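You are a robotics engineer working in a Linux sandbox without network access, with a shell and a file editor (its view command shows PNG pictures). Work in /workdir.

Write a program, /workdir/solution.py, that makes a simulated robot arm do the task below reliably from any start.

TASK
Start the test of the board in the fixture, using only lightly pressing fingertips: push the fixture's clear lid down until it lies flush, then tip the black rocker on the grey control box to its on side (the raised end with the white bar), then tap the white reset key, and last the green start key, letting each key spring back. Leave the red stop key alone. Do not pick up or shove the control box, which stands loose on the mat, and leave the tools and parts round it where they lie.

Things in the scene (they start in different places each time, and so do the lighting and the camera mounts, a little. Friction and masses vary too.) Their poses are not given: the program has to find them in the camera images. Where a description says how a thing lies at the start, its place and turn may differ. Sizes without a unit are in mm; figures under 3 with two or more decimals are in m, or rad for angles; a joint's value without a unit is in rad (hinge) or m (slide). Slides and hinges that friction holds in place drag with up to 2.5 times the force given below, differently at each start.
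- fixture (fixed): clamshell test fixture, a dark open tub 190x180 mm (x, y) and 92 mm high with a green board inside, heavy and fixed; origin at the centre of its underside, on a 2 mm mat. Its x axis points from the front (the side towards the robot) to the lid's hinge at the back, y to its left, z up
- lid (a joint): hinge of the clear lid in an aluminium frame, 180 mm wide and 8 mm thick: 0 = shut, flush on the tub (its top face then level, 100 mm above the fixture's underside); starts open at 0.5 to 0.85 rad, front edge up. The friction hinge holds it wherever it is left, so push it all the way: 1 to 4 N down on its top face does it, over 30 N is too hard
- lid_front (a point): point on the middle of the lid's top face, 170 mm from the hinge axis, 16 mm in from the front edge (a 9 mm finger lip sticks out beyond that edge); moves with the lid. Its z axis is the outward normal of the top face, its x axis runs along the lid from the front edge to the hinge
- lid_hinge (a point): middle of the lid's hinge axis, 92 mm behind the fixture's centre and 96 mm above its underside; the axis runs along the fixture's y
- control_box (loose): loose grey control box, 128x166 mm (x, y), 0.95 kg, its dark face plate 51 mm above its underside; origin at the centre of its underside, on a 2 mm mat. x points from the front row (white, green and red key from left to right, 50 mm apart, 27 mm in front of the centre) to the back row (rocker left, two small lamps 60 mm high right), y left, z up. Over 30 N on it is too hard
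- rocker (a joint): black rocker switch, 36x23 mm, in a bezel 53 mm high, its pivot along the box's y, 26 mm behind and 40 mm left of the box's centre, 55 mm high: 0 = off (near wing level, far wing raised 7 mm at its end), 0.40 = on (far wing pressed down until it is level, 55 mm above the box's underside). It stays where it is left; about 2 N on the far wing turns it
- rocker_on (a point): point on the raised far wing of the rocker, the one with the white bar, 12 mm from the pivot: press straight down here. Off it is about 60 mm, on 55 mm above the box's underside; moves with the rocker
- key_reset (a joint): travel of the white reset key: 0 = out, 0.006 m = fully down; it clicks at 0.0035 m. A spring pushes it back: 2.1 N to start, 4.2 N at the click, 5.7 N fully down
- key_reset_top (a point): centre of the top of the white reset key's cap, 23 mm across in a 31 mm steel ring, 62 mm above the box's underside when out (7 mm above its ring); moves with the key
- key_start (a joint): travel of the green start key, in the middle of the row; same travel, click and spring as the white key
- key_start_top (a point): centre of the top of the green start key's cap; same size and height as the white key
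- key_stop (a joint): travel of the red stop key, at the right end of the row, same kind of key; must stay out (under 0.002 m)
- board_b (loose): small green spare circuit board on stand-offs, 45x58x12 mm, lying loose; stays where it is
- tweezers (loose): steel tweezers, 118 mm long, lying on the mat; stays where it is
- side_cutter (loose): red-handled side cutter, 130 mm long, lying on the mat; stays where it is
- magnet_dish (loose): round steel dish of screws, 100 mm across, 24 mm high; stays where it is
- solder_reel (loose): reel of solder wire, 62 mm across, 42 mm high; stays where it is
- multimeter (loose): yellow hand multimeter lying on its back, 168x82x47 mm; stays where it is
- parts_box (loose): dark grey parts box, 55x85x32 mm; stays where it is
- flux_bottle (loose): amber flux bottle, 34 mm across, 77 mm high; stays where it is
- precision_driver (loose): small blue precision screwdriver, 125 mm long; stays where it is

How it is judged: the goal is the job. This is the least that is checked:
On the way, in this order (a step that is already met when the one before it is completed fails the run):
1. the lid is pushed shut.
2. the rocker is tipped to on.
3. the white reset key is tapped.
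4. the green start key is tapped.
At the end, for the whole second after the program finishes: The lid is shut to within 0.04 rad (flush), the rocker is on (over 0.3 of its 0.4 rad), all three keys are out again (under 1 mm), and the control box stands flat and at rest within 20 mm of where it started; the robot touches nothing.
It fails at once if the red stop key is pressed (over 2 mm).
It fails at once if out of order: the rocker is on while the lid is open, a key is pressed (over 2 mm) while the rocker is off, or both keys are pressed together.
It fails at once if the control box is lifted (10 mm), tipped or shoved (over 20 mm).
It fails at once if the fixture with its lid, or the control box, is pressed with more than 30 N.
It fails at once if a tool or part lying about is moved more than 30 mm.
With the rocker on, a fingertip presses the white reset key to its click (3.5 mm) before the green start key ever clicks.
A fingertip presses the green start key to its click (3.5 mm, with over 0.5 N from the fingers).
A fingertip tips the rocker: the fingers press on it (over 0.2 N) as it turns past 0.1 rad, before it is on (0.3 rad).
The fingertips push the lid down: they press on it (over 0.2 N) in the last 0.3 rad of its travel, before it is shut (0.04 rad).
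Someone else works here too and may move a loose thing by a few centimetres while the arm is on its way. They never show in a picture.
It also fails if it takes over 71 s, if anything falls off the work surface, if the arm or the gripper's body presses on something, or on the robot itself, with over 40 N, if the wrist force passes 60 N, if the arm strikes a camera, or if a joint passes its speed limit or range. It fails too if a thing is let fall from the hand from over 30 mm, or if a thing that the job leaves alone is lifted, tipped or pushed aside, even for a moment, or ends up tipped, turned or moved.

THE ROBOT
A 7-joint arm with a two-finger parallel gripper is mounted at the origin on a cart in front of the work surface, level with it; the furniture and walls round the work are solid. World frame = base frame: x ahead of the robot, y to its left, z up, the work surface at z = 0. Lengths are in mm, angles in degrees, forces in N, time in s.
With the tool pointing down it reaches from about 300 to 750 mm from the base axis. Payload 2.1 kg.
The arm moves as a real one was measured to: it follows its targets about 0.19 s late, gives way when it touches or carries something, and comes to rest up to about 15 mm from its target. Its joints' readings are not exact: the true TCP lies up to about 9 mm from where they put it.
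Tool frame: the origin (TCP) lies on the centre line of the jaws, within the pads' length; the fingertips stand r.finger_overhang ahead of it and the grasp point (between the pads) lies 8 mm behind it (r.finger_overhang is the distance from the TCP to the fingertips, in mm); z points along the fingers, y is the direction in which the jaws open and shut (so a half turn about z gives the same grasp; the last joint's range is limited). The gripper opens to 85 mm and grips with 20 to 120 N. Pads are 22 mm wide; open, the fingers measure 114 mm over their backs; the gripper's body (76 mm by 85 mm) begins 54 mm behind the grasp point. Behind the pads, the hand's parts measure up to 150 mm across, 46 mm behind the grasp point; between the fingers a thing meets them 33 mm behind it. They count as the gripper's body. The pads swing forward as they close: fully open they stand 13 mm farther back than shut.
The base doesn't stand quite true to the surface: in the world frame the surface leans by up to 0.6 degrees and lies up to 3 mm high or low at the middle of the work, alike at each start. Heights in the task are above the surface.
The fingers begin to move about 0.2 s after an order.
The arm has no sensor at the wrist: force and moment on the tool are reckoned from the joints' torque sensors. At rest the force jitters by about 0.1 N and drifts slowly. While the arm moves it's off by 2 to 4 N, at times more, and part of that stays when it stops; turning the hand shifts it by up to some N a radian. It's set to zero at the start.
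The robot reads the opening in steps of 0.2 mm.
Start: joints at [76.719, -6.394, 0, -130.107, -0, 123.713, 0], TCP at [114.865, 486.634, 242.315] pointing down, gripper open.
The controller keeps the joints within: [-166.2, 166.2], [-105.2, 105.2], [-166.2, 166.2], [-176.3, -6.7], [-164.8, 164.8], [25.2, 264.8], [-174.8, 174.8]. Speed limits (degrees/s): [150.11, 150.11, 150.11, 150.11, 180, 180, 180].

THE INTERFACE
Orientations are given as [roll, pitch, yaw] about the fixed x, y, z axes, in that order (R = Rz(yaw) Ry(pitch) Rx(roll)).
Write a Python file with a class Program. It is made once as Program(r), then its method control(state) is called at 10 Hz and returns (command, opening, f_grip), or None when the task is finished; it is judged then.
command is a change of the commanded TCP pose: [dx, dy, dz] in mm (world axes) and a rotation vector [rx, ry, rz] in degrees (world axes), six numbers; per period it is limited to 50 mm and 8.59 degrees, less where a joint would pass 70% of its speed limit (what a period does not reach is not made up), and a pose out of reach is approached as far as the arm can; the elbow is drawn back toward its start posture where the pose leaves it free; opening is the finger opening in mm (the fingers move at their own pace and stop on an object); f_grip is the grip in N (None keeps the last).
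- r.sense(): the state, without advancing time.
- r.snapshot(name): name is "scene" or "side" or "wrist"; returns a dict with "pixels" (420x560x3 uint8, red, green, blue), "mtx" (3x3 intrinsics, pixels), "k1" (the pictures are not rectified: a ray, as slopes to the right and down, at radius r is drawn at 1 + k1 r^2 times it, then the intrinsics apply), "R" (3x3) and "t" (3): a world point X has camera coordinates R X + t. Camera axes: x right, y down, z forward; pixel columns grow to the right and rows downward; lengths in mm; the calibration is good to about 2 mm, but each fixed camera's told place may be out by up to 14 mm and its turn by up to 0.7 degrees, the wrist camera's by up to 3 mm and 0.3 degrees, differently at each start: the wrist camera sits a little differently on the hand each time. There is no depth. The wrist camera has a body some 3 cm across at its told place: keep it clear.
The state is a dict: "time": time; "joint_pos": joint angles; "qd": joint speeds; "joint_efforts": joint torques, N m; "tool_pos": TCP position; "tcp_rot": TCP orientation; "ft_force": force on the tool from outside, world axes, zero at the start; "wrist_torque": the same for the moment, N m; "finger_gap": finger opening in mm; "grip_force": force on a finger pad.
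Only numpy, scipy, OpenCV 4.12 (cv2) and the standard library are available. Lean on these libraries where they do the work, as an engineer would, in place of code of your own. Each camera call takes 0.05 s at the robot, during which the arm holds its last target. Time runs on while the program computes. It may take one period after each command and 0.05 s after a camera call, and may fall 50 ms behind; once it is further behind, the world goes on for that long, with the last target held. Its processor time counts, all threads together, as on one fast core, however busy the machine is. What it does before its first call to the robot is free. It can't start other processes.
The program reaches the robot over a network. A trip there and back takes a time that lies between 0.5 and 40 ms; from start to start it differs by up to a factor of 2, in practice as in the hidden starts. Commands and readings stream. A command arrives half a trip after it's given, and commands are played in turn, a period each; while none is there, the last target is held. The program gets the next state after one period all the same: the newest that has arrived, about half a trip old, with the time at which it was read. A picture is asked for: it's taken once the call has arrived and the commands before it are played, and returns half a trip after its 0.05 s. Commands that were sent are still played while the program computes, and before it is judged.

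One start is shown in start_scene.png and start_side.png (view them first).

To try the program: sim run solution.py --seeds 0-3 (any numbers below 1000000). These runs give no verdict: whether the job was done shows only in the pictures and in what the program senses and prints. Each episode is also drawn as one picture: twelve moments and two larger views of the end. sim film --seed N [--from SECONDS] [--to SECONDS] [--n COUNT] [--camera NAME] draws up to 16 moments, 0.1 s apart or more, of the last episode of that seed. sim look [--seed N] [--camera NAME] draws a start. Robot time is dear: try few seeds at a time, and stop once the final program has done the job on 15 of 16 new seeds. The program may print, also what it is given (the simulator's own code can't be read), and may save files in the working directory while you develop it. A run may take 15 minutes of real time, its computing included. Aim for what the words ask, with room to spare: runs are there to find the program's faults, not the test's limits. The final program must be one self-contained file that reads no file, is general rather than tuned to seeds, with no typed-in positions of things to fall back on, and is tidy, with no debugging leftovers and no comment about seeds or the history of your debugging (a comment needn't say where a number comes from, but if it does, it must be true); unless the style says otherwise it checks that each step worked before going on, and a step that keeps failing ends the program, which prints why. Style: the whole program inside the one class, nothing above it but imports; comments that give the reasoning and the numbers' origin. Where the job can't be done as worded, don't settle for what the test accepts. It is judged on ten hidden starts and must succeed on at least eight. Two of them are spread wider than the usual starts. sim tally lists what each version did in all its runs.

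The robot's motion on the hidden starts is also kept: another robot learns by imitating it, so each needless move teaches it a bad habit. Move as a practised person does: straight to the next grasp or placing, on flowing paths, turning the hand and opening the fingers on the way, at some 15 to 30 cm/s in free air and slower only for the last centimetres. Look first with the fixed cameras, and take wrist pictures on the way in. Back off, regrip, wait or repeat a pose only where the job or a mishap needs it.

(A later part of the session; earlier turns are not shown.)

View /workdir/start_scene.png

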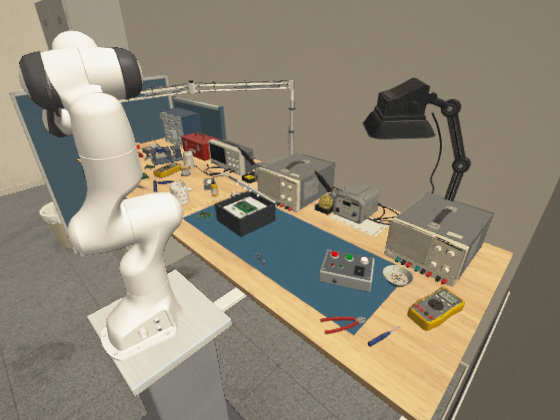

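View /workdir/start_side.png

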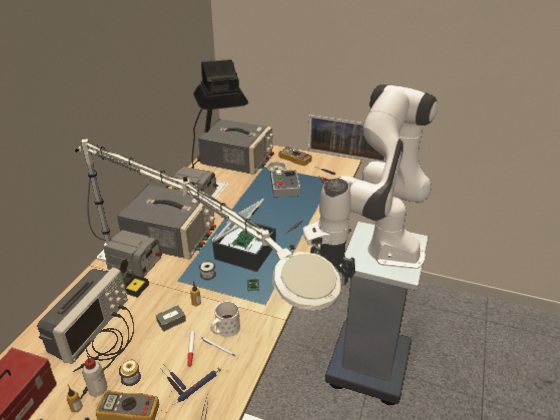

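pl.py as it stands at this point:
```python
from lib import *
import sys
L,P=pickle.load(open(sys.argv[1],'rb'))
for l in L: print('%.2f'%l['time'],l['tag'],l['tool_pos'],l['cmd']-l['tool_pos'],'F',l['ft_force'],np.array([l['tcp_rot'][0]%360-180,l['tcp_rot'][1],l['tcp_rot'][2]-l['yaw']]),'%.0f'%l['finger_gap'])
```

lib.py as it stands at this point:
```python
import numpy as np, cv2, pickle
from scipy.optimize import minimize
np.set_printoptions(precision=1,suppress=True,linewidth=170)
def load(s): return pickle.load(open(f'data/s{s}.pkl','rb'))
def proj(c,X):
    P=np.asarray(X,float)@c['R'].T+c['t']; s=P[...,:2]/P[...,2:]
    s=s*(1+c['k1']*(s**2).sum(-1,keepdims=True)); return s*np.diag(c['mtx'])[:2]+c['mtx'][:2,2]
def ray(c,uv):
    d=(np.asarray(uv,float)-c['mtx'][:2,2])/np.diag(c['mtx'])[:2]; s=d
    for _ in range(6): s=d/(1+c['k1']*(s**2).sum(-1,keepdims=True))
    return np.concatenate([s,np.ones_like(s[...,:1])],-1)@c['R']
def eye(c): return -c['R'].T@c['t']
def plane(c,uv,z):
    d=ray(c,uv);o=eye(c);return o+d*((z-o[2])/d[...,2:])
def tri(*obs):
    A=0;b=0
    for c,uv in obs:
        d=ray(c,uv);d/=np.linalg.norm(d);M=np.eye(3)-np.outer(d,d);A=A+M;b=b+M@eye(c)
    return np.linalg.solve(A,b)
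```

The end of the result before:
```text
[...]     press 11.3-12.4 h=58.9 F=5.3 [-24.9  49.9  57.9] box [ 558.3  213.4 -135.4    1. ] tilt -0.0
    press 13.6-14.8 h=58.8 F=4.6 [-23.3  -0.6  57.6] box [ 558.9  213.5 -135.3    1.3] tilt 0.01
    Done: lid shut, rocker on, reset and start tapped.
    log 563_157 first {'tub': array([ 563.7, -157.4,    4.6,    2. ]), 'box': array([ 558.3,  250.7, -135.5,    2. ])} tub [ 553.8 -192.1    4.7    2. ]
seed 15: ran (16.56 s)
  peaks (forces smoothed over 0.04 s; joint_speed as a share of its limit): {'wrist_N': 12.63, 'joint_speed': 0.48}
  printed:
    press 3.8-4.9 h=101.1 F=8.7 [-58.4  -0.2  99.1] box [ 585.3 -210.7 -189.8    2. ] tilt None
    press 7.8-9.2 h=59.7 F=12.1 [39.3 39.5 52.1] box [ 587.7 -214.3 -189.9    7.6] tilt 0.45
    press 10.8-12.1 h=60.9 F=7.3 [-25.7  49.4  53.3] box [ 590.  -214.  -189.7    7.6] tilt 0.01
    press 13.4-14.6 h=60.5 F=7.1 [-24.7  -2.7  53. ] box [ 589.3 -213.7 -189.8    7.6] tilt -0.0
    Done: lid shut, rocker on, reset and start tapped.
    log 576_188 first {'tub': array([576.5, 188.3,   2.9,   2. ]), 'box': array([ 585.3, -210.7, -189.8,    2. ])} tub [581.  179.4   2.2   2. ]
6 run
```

```bash
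cd /workdir; python3 pl.py data/r_531_191.pkl | awk '$1>8.2' | cut -c1-75;  python3 pl.py data/r_576_188.pkl | awk '$1>9 && $1<11.2' | cut -c1-75
cat > sheet.py <<'E'
from lib import *
import sys
rows=[]
for f in sys.argv[1:]:
    L,P=pickle.load(open(f'data/r_{f}.pkl','rb'));P=[p for p in P if p['name']=='wrist']
    tp=[l['time'] for a,l in zip(L,L[1:]) if a['tag']!='press' and l['tag']=='press']
    row=[]
    for t in [tp[0]-1.2,tp[1]-.7,tp[1],tp[2],tp[-1]]:
        p=min(P,key=lambda p:abs(p['st']['time']-t));im=cv2.resize(p['pixels'][...,::-1],(400,300));cv2.putText(im,f+' %.1f'%p['st']['time'],(5,20),0,.6,(0,255,255),2);row.append(im)
    rows.append(np.hstack(row))
cv2.imwrite('mont.png',np.vstack(rows))
E
python3 sheet.py 543_170 527_251 531_191 567_74 563_157 576_188
```

View /workdir/mont.png

```text
8.27 move [512.8 221.2 170.3] [  7.7  14.8 -31.7] F [-1.1  0.9  1.1] [ 0.2 
8.43 move [511.7 233.7 156.1] [ 13.1   2.4 -34.1] F [-1.4  1.2  0.8] [ 0.8 
8.53 move [512.1 235.  148.4] [ 15.1   1.1 -44.3] F [-1.3  1.5  0.7] [ 1.  
8.63 move [514.1 234.7 138.3] [ 14.4   1.5 -50.1] F [-1.4  0.8  2.2] [ 0.9 
8.79 move [517.6 233.5 115.3] [ 11.5   2.7 -29.1] F [-1.   1.1  0.3] [ 0.9 
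8.89 move [518.8 233.2 101. ] [ 12.9   3.7 -14.8] F [-1.7  1.1 -0. ] [ 1.  
9.06 move [520.1 233.7  84.7] [14.   3.9  1.6] F [-1.9  1.7  0.6] [ 1.2  0.
9.16 move [521.5 234.4  82.3] [11.   2.6  4. ] F [-1.   0.5  1.3] [ 1.2  0.
9.26 press [524.5 235.5  83.7] [9.4 1.7 0.4] F [-1.1 -0.4  0.7] [ 1.   0.4 
9.36 press [527.  236.2  85.5] [ 7.6  1.  -3.5] F [-1.7  0.3  0.7] [ 0.8  0
9.46 press [527.7 236.1  85.8] [ 7.5  1.1 -6.1] F [-1.7 -0.2  0.2] [ 0.7  0
9.56 press [527.8 235.7  85. ] [ 8.   1.7 -7.5] F [-1.6  0.1  0.7] [ 0.6  0
9.66 press [527.7 235.1  83.3] [ 8.7  2.5 -7.9] F [-1.3  0.5  0.7] [ 0.6  0
9.76 press [528.  234.7  81.1] [ 8.9  3.3 -7.9] F [-1.9  0.3  1.1] [ 0.6  0
9.86 press [528.5 234.6  78.6] [ 8.8  3.8 -7.7] F [-1.6  0.3  0.9] [ 0.5  0
9.96 press [529.2 234.7  76.2] [ 8.4  4.1 -7.5] F [-1.9  1.3  0.8] [ 0.5  0
10.06 press [529.7 234.9  73.9] [ 7.8  3.9 -7.4] F [-2.6  0.6  2.6] [ 0.5  
10.16 press [529.3 235.4  72.5] [ 8.3  3.4 -8.2] F [-1.7  0.4  1.6] [ 0.5  
10.26 press [529.1 235.5  71.6] [ 8.4  3.3 -9.4] F [-2.   1.1  1.5] [ 0.4  
10.36 press [528.9 235.7  70.2] [  8.6   3.1 -10.3] F [-2.7  0.9  2.4] [ 0.
10.46 press [528.7 235.8  68.3] [  8.8   3.  -10.6] F [-2.8  0.9  2.7] [ 0.
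10.56 press [528.9 235.9  67.4] [  8.7   2.9 -11.9] F [-6.8 -1.7  8.9] [ 0.
10.66 move [528.9 235.8  67.3] [5.6 1.9 3.3] F [-6.9 -1.2 10.5] [ 0.2  1.  
10.76 move [528.9 235.8  67.3] [ 3.8  1.3 12.6] F [-7.4 -1.4 12.2] [ 0.2  1
10.86 move [529.  235.9  67.6] [ 2.6  0.9 28.4] F [-4.  -0.6  3.4] [ 0.1  1
11.02 move [531.2 235.9  69.8] [ 2.5 -2.4 31. ] F [-2.4  0.6 -0.5] [ 0.   0
11.12 move [533.7 236.3  74.4] [  7.  -11.4  29. ] F [-2.   1.2 -1.3] [-0.2
11.22 move [536.4 236.2  82.7] [ 22.2 -32.3  21.5] F [-1.9  0.3 -1.5] [-0.4
11.38 move [541.8 229.5  95.2] [ 26.6 -37.    7.9] F [-1.7  1.3  0.3] [-0.8
11.48 move [547.4 221.3  98.8] [ 26.4 -35.4   1.5] F [-2.3  2.3  0.2] [-0.9
11.58 move [556.3 207.2 101.8] [ 18.3 -22.1 -13.5] F [-2.3  2.2  0.3] [-1.1
11.74 move [569.6 185.9 102.6] [  5.   -0.8 -20.9] F [-1.2  0.3  1.6] [-1.2
11.84 move [572.2 180.3  98.7] [  2.3   4.8 -17.4] F [-1.2 -0.2  1.1] [-1. 
11.94 move [570.4 179.5  91. ] [ 5.1  7.1 -9.7] F [-1.4  1.4  1.1] [-0.7  0
12.11 move [568.  179.1  80.7] [9.1 9.  0.6] F [-1.7  0.4 -0.9] [-0.2  1.  
12.21 move [568.7 179.4  79.2] [ 9.9 10.1  2.1] F [-1.4 -0.3 -0.2] [-0.2  1
12.31 move [570.4 180.6  80. ] [ 9.3 10.1  1.3] F [-1.   0.2 -0.1] [-0.2  0
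12.41 press [572.4 182.3  81.3] [ 7.3  8.4 -2.1] F [-2.8  0.8 -0.1] [-0.3  
12.51 press [574.1 184.1  82.1] [ 5.6  6.6 -5.1] F [-1.5  0.6  0.2] [-0.4  
12.61 press [574.9 185.4  81.7] [ 4.8  5.4 -7. ] F [-2.  1. -0.] [-0.4  0.5
12.71 press [574.8 185.8  80.1] [ 4.9  4.9 -7.5] F [-2.4  1.3  0.4] [-0.3  
12.81 press [574.1 185.7  77.8] [ 5.5  5.  -7.4] F [-1.7  1.2  0.2] [-0.2  
12.91 press [573.6 185.5  75.3] [ 6.1  5.2 -7.2] F [-1.5  1.7  0.8] [-0.1  
13.01 press [573.6 185.6  73.9] [ 6.1  5.1 -8. ] F [-2.   1.   3.2] [-0.1  
13.11 press [573.6 185.6  73.7] [ 6.1  5.1 -9.9] F [-2.4  0.9  3.6] [-0.1  
13.21 press [573.5 185.6  73.2] [  6.1   5.1 -11.7] F [-2.5  0.5  4. ] [-0.
13.31 press [573.6 185.6  72.1] [  6.1   5.1 -12.8] F [-3.   0.6  4.5] [-0.
13.41 press [573.6 185.6  70.7] [  6.1   5.1 -13.6] F [-2.8  0.6  5.3] [-0.
13.51 press [573.6 185.6  69.5] [  6.1   5.1 -14.5] F [-3.5  0.1  6.3] [-0.
13.61 move [573.6 185.6  68.7] [4.  2.9 3.3] F [-5.8 -1.1  9.9] [-0.   0.9 
13.71 move [573.6 185.6  68.7] [ 2.7  1.6 12.6] F [-6.1 -1.2 10. ] [-0.   0
13.81 move [573.9 185.6  69.2] [ 1.8  0.8 28. ] F [-6.7 -0.7  6.4] [-0.   0
13.97 move [575.7 186.3  73.8] [ 2.4  2.9 28. ] F [-4.1 -0.7  2.9] [-0.2  0
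14.07 move [577.8 186.9  78.9] [ 7.4 10.7 25.1] F [-1.2  0.8 -0.3] [-0.5  0
14.17 move [580.  187.5  86.1] [20.5 28.  17.5] F [-2.3  0.6 -0.6] [-0.7 -0
14.33 move [585.3 192.2  97.1] [20.9 29.9  3.8] F [-1.3  0.1  0.3] [-0.8 -0
14.43 move [589.1 198.2 102.2] [18.  25.  -7.4] F [-1.7 -0.6  0.4] [-0.8 -0
14.53 move [595.6 207.9 105.6] [ 11.4  15.3 -23.5] F [-1.7  0.1  0.1] [-0.9
14.69 move [602.7 219.3 100.8] [  3.7   3.3 -19.5] F [-1.   1.1  0.9] [-0.8
14.79 press [602.8 220.7  92.9] [  4.1   2.3 -13.8] F [-0.6  0.9  0.9] [-0.
14.96 press [600.5 219.5  80.4] [ 6.5  3.4 -3.4] F [-1.6 -0.   0.1] [-0.1  
15.06 press [600.4 219.5  77.8] [ 6.6  3.4 -3. ] F [-1.1  0.2  0.7] [0.  0.
15.16 press [600.8 219.6  77.1] [ 6.2  3.3 -4.6] F [-1.5  0.3  0. ] [0.  0.
15.26 press [600.8 219.6  76.6] [ 6.1  3.3 -6.3] F [-1.9 -0.1  0.2] [0.1 0.
15.36 press [600.5 219.4  75.4] [ 6.5  3.5 -7.3] F [-1.2  0.2  0.2] [0.1 0.
15.46 press [600.4 219.4  74.1] [ 6.5  3.6 -8.2] F [-1.3  1.3  2.8] [0.1 0.
15.56 press [600.4 219.4  73.7] [  6.5   3.6 -10. ] F [-1.9  1.1  3.5] [0.2
15.66 press [600.4 219.4  73.1] [  6.5   3.6 -11.6] F [-2.3  1.6  4.2] [0.2
15.76 press [600.4 219.3  72. ] [  6.5   3.6 -12.7] F [-2.8  0.9  4.4] [0.2
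15.86 press [600.4 219.3  70.7] [  6.5   3.6 -13.6] F [-3.4  0.4  4.5] [0.2
15.96 press [600.4 219.3  69.5] [  6.5   3.6 -14.6] F [-4.3  0.5  5.7] [0.2
16.06 move [600.4 219.3  68.5] [6.1 3.3 3.3] F [-5.5 -0.3 10.8] [0.2 0.8 0.
16.16 move [600.5 219.3  68.5] [ 5.8  3.2 12.6] F [-6.1 -0.7  9.8] [0.2 0.8
16.26 move [600.7 219.4  68.9] [ 5.4  3.  27.5] F [-7.1 -1.3  6. ] [0.2 0.7
16.36 move [601.6 219.7  71.1] [ 4.5  2.6 42. ] F [-5.7 -0.8  4.3] [0.1 0.6
16.46 move [604.1 220.6  77.5] [ 1.9  1.8 46.5] F [-1.9  1.3 -1.8] [-0.1  0
16.56 move [608.2 221.7  88.1] [-2.2  0.6 40.3] F [-0.6  0.8 -1. ] [-0.4 -0
16.66 move [610.7 222.3 101.8] [-4.7 -0.  26.7] F [-0.8  1.4  1. ] [-0.5 -0
16.76 move [611.7 222.5 114.7] [-5.7 -0.3 13.8] F [-0.6  1.   1.4] [-0.6 -0
9.03 press [ 542.2 -246.5   71.6] [ 8.8 -5.3 -9.7] F [-2.4  0.3  4. ] [ 1.1
9.13 press [ 542.4 -246.6   70.8] [  8.6  -5.2 -11.1] F [-5.3  1.6  9.7] [ 
9.23 move [ 542.4 -246.6   70.7] [ 5.1 -3.5  3.3] F [-5.7  1.7 12.1] [ 1.1 
9.33 move [ 542.4 -246.6   70.6] [ 2.9 -2.4 12.6] F [-6.2  2.  12.3] [ 1.1 
9.43 move [ 542.6 -246.7   71. ] [ 1.5 -1.7 28.4] F [-2.4  0.6  4.2] [ 1.1 
9.58 move [ 543.7 -246.5   73. ] [ 3.5 -2.8 31.1] F [-1.1  0.4  0.2] [ 0.9 
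9.68 move [ 545.8 -247.    78.1] [11.6 -5.5 28.7] F [-1.6  0.3 -0.8] [ 0.4 
9.78 move [ 548.8 -247.9   86.8] [ 34.4 -13.   20.7] F [-1.6 -0.2  0.4] [-0
9.94 move [ 555.8 -249.5   99.4] [ 41.4 -15.9   6.9] F [-0.7 -0.   0.2] [-0
10.04 move [ 563.6 -251.3  105.7] [ 41.3 -16.7  -2.2] F [-2.9  0.6  1.8] [-
10.14 move [ 577.2 -254.8  110.9] [ 28.6 -13.4 -19.5] F [-2.   1.1  2.1] [-
10.29 move [ 595.2 -260.2  109.6] [ 11.6  -7.9 -24.6] F [-1.   0.   1.5] [-
10.39 move [ 600.5 -262.2  102.2] [  6.9  -5.7 -17.5] F [-0.9  0.9  1.9] [-
10.49 move [ 600.9 -262.6   91.8] [ 8.  -6.7 -7.2] F [-0.9  1.   1.9] [-0.3
10.65 move [ 601.  -262.8   81.3] [ 9.6 -7.9  3.3] F [-0.7 -0.4  0.3] [ 0.3
10.75 move [ 602.4 -263.4   80.5] [ 9.5 -8.4  4.2] F [-0.9  0.1  0.6] [ 0.3
10.85 press [ 604.6 -264.7   81.9] [ 7.3 -7.1  0.5] F [-1.5  0.5  0.6] [ 0.
10.95 press [ 606.8 -266.3   83.6] [ 5.1 -5.5 -3.4] F [-1.8  0.5  1.7] [-0.
11.05 press [ 608.  -267.3   83.9] [ 4.  -4.5 -5.9] F [-2.2  0.2  1.4] [-0.
11.15 press [ 608.  -267.6   82.4] [ 4.  -4.2 -6.6] F [-1.3 -0.5  1.7] [-0.
```

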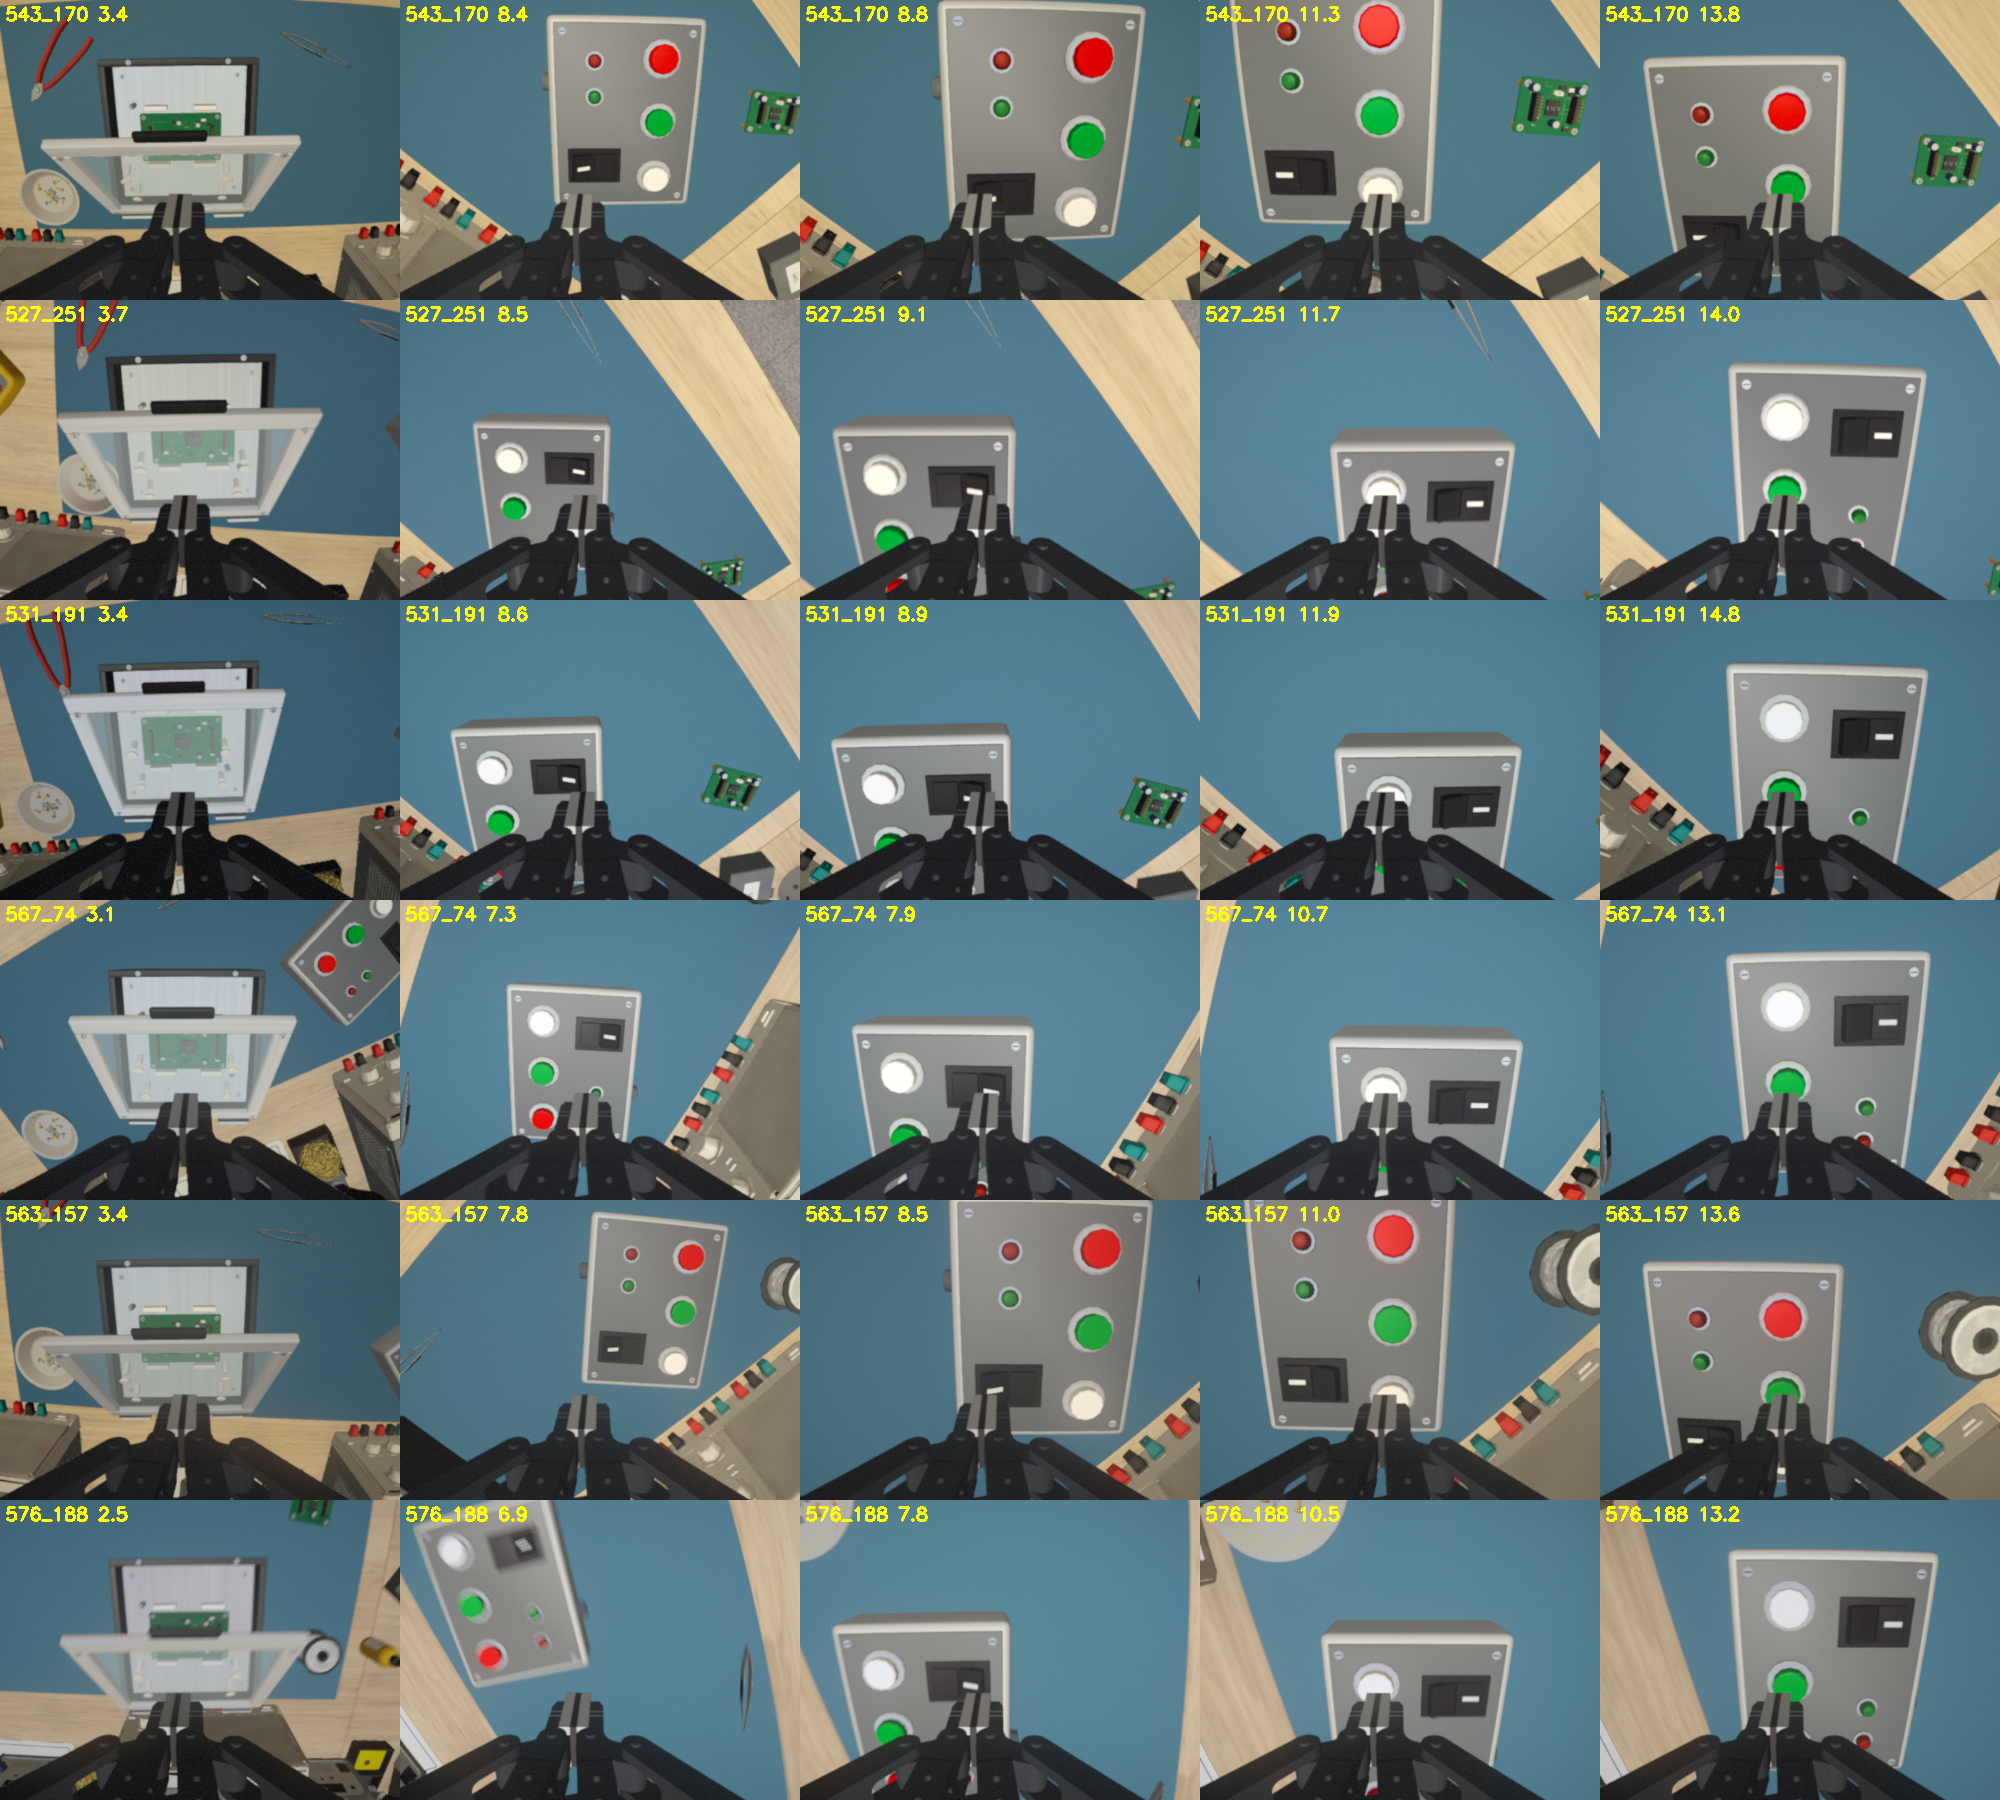

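```bash
cd /workdir; python3 - <<'E'
from lib import *
import glob
for f in sorted(glob.glob('data/r_*.pkl')):
    L,P=pickle.load(open(f,'rb'));o=[]
    for i in range(1,len(L)):
        if L[i-1]['tag']=='press' and L[i]['tag']!='press':
            l=L[i-4];p=l['tool_pos'];r=p[:2]/np.linalg.norm(p[:2]);e=(l['cmd']-p)[:2]
            o.append(np.array([np.linalg.norm(p[:2]),e@r,e@[-r[1],r[0]]]))
    print(f,*o)
E
```

```text
data/r_479_272.pkl [498.1   2.1   1.4] [548.6   7.6  -1. ] [478.9   2.1   0.9] [514.2   7.4   2.3]
data/r_527_251.pkl [548.3  -6.   -2. ] [482.9   7.7  -1.7] [510.    6.7   0.7] [548.3   6.9   2.6]
data/r_531_191.pkl [517.3  -3.9   1.7] [579.2   9.1  -0.4] [602.8   7.4   3. ] [639.2   7.4   1.1]
data/r_543_170.pkl [506.7   0.1   1.5] [627.2   6.6   1.9] [613.8   2.2   1.8] [565.    1.9   0.9]
data/r_546_177.pkl [501.9  -1.1   2.1] [443.7   7.5  -0.1] [473.    6.7   0.1] [513.2   7.    0.9]
data/r_563_157.pkl [534.6  -2.3  -0.3] [579.8   8.6  -0.4] [641.7   7.    0.7] [619.7   2.8   0.4]
data/r_567_74.pkl [515.1  -3.    3.3] [619.7   7.4  -0.4] [547.8   2.9   0.9] [547.8   7.    4. ]
data/r_576_188.pkl [552.1   1.    0.9] [595.8  10.   -1.2] [663.2   6.5  -2.3] [650.9   3.2  -4.6]
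```

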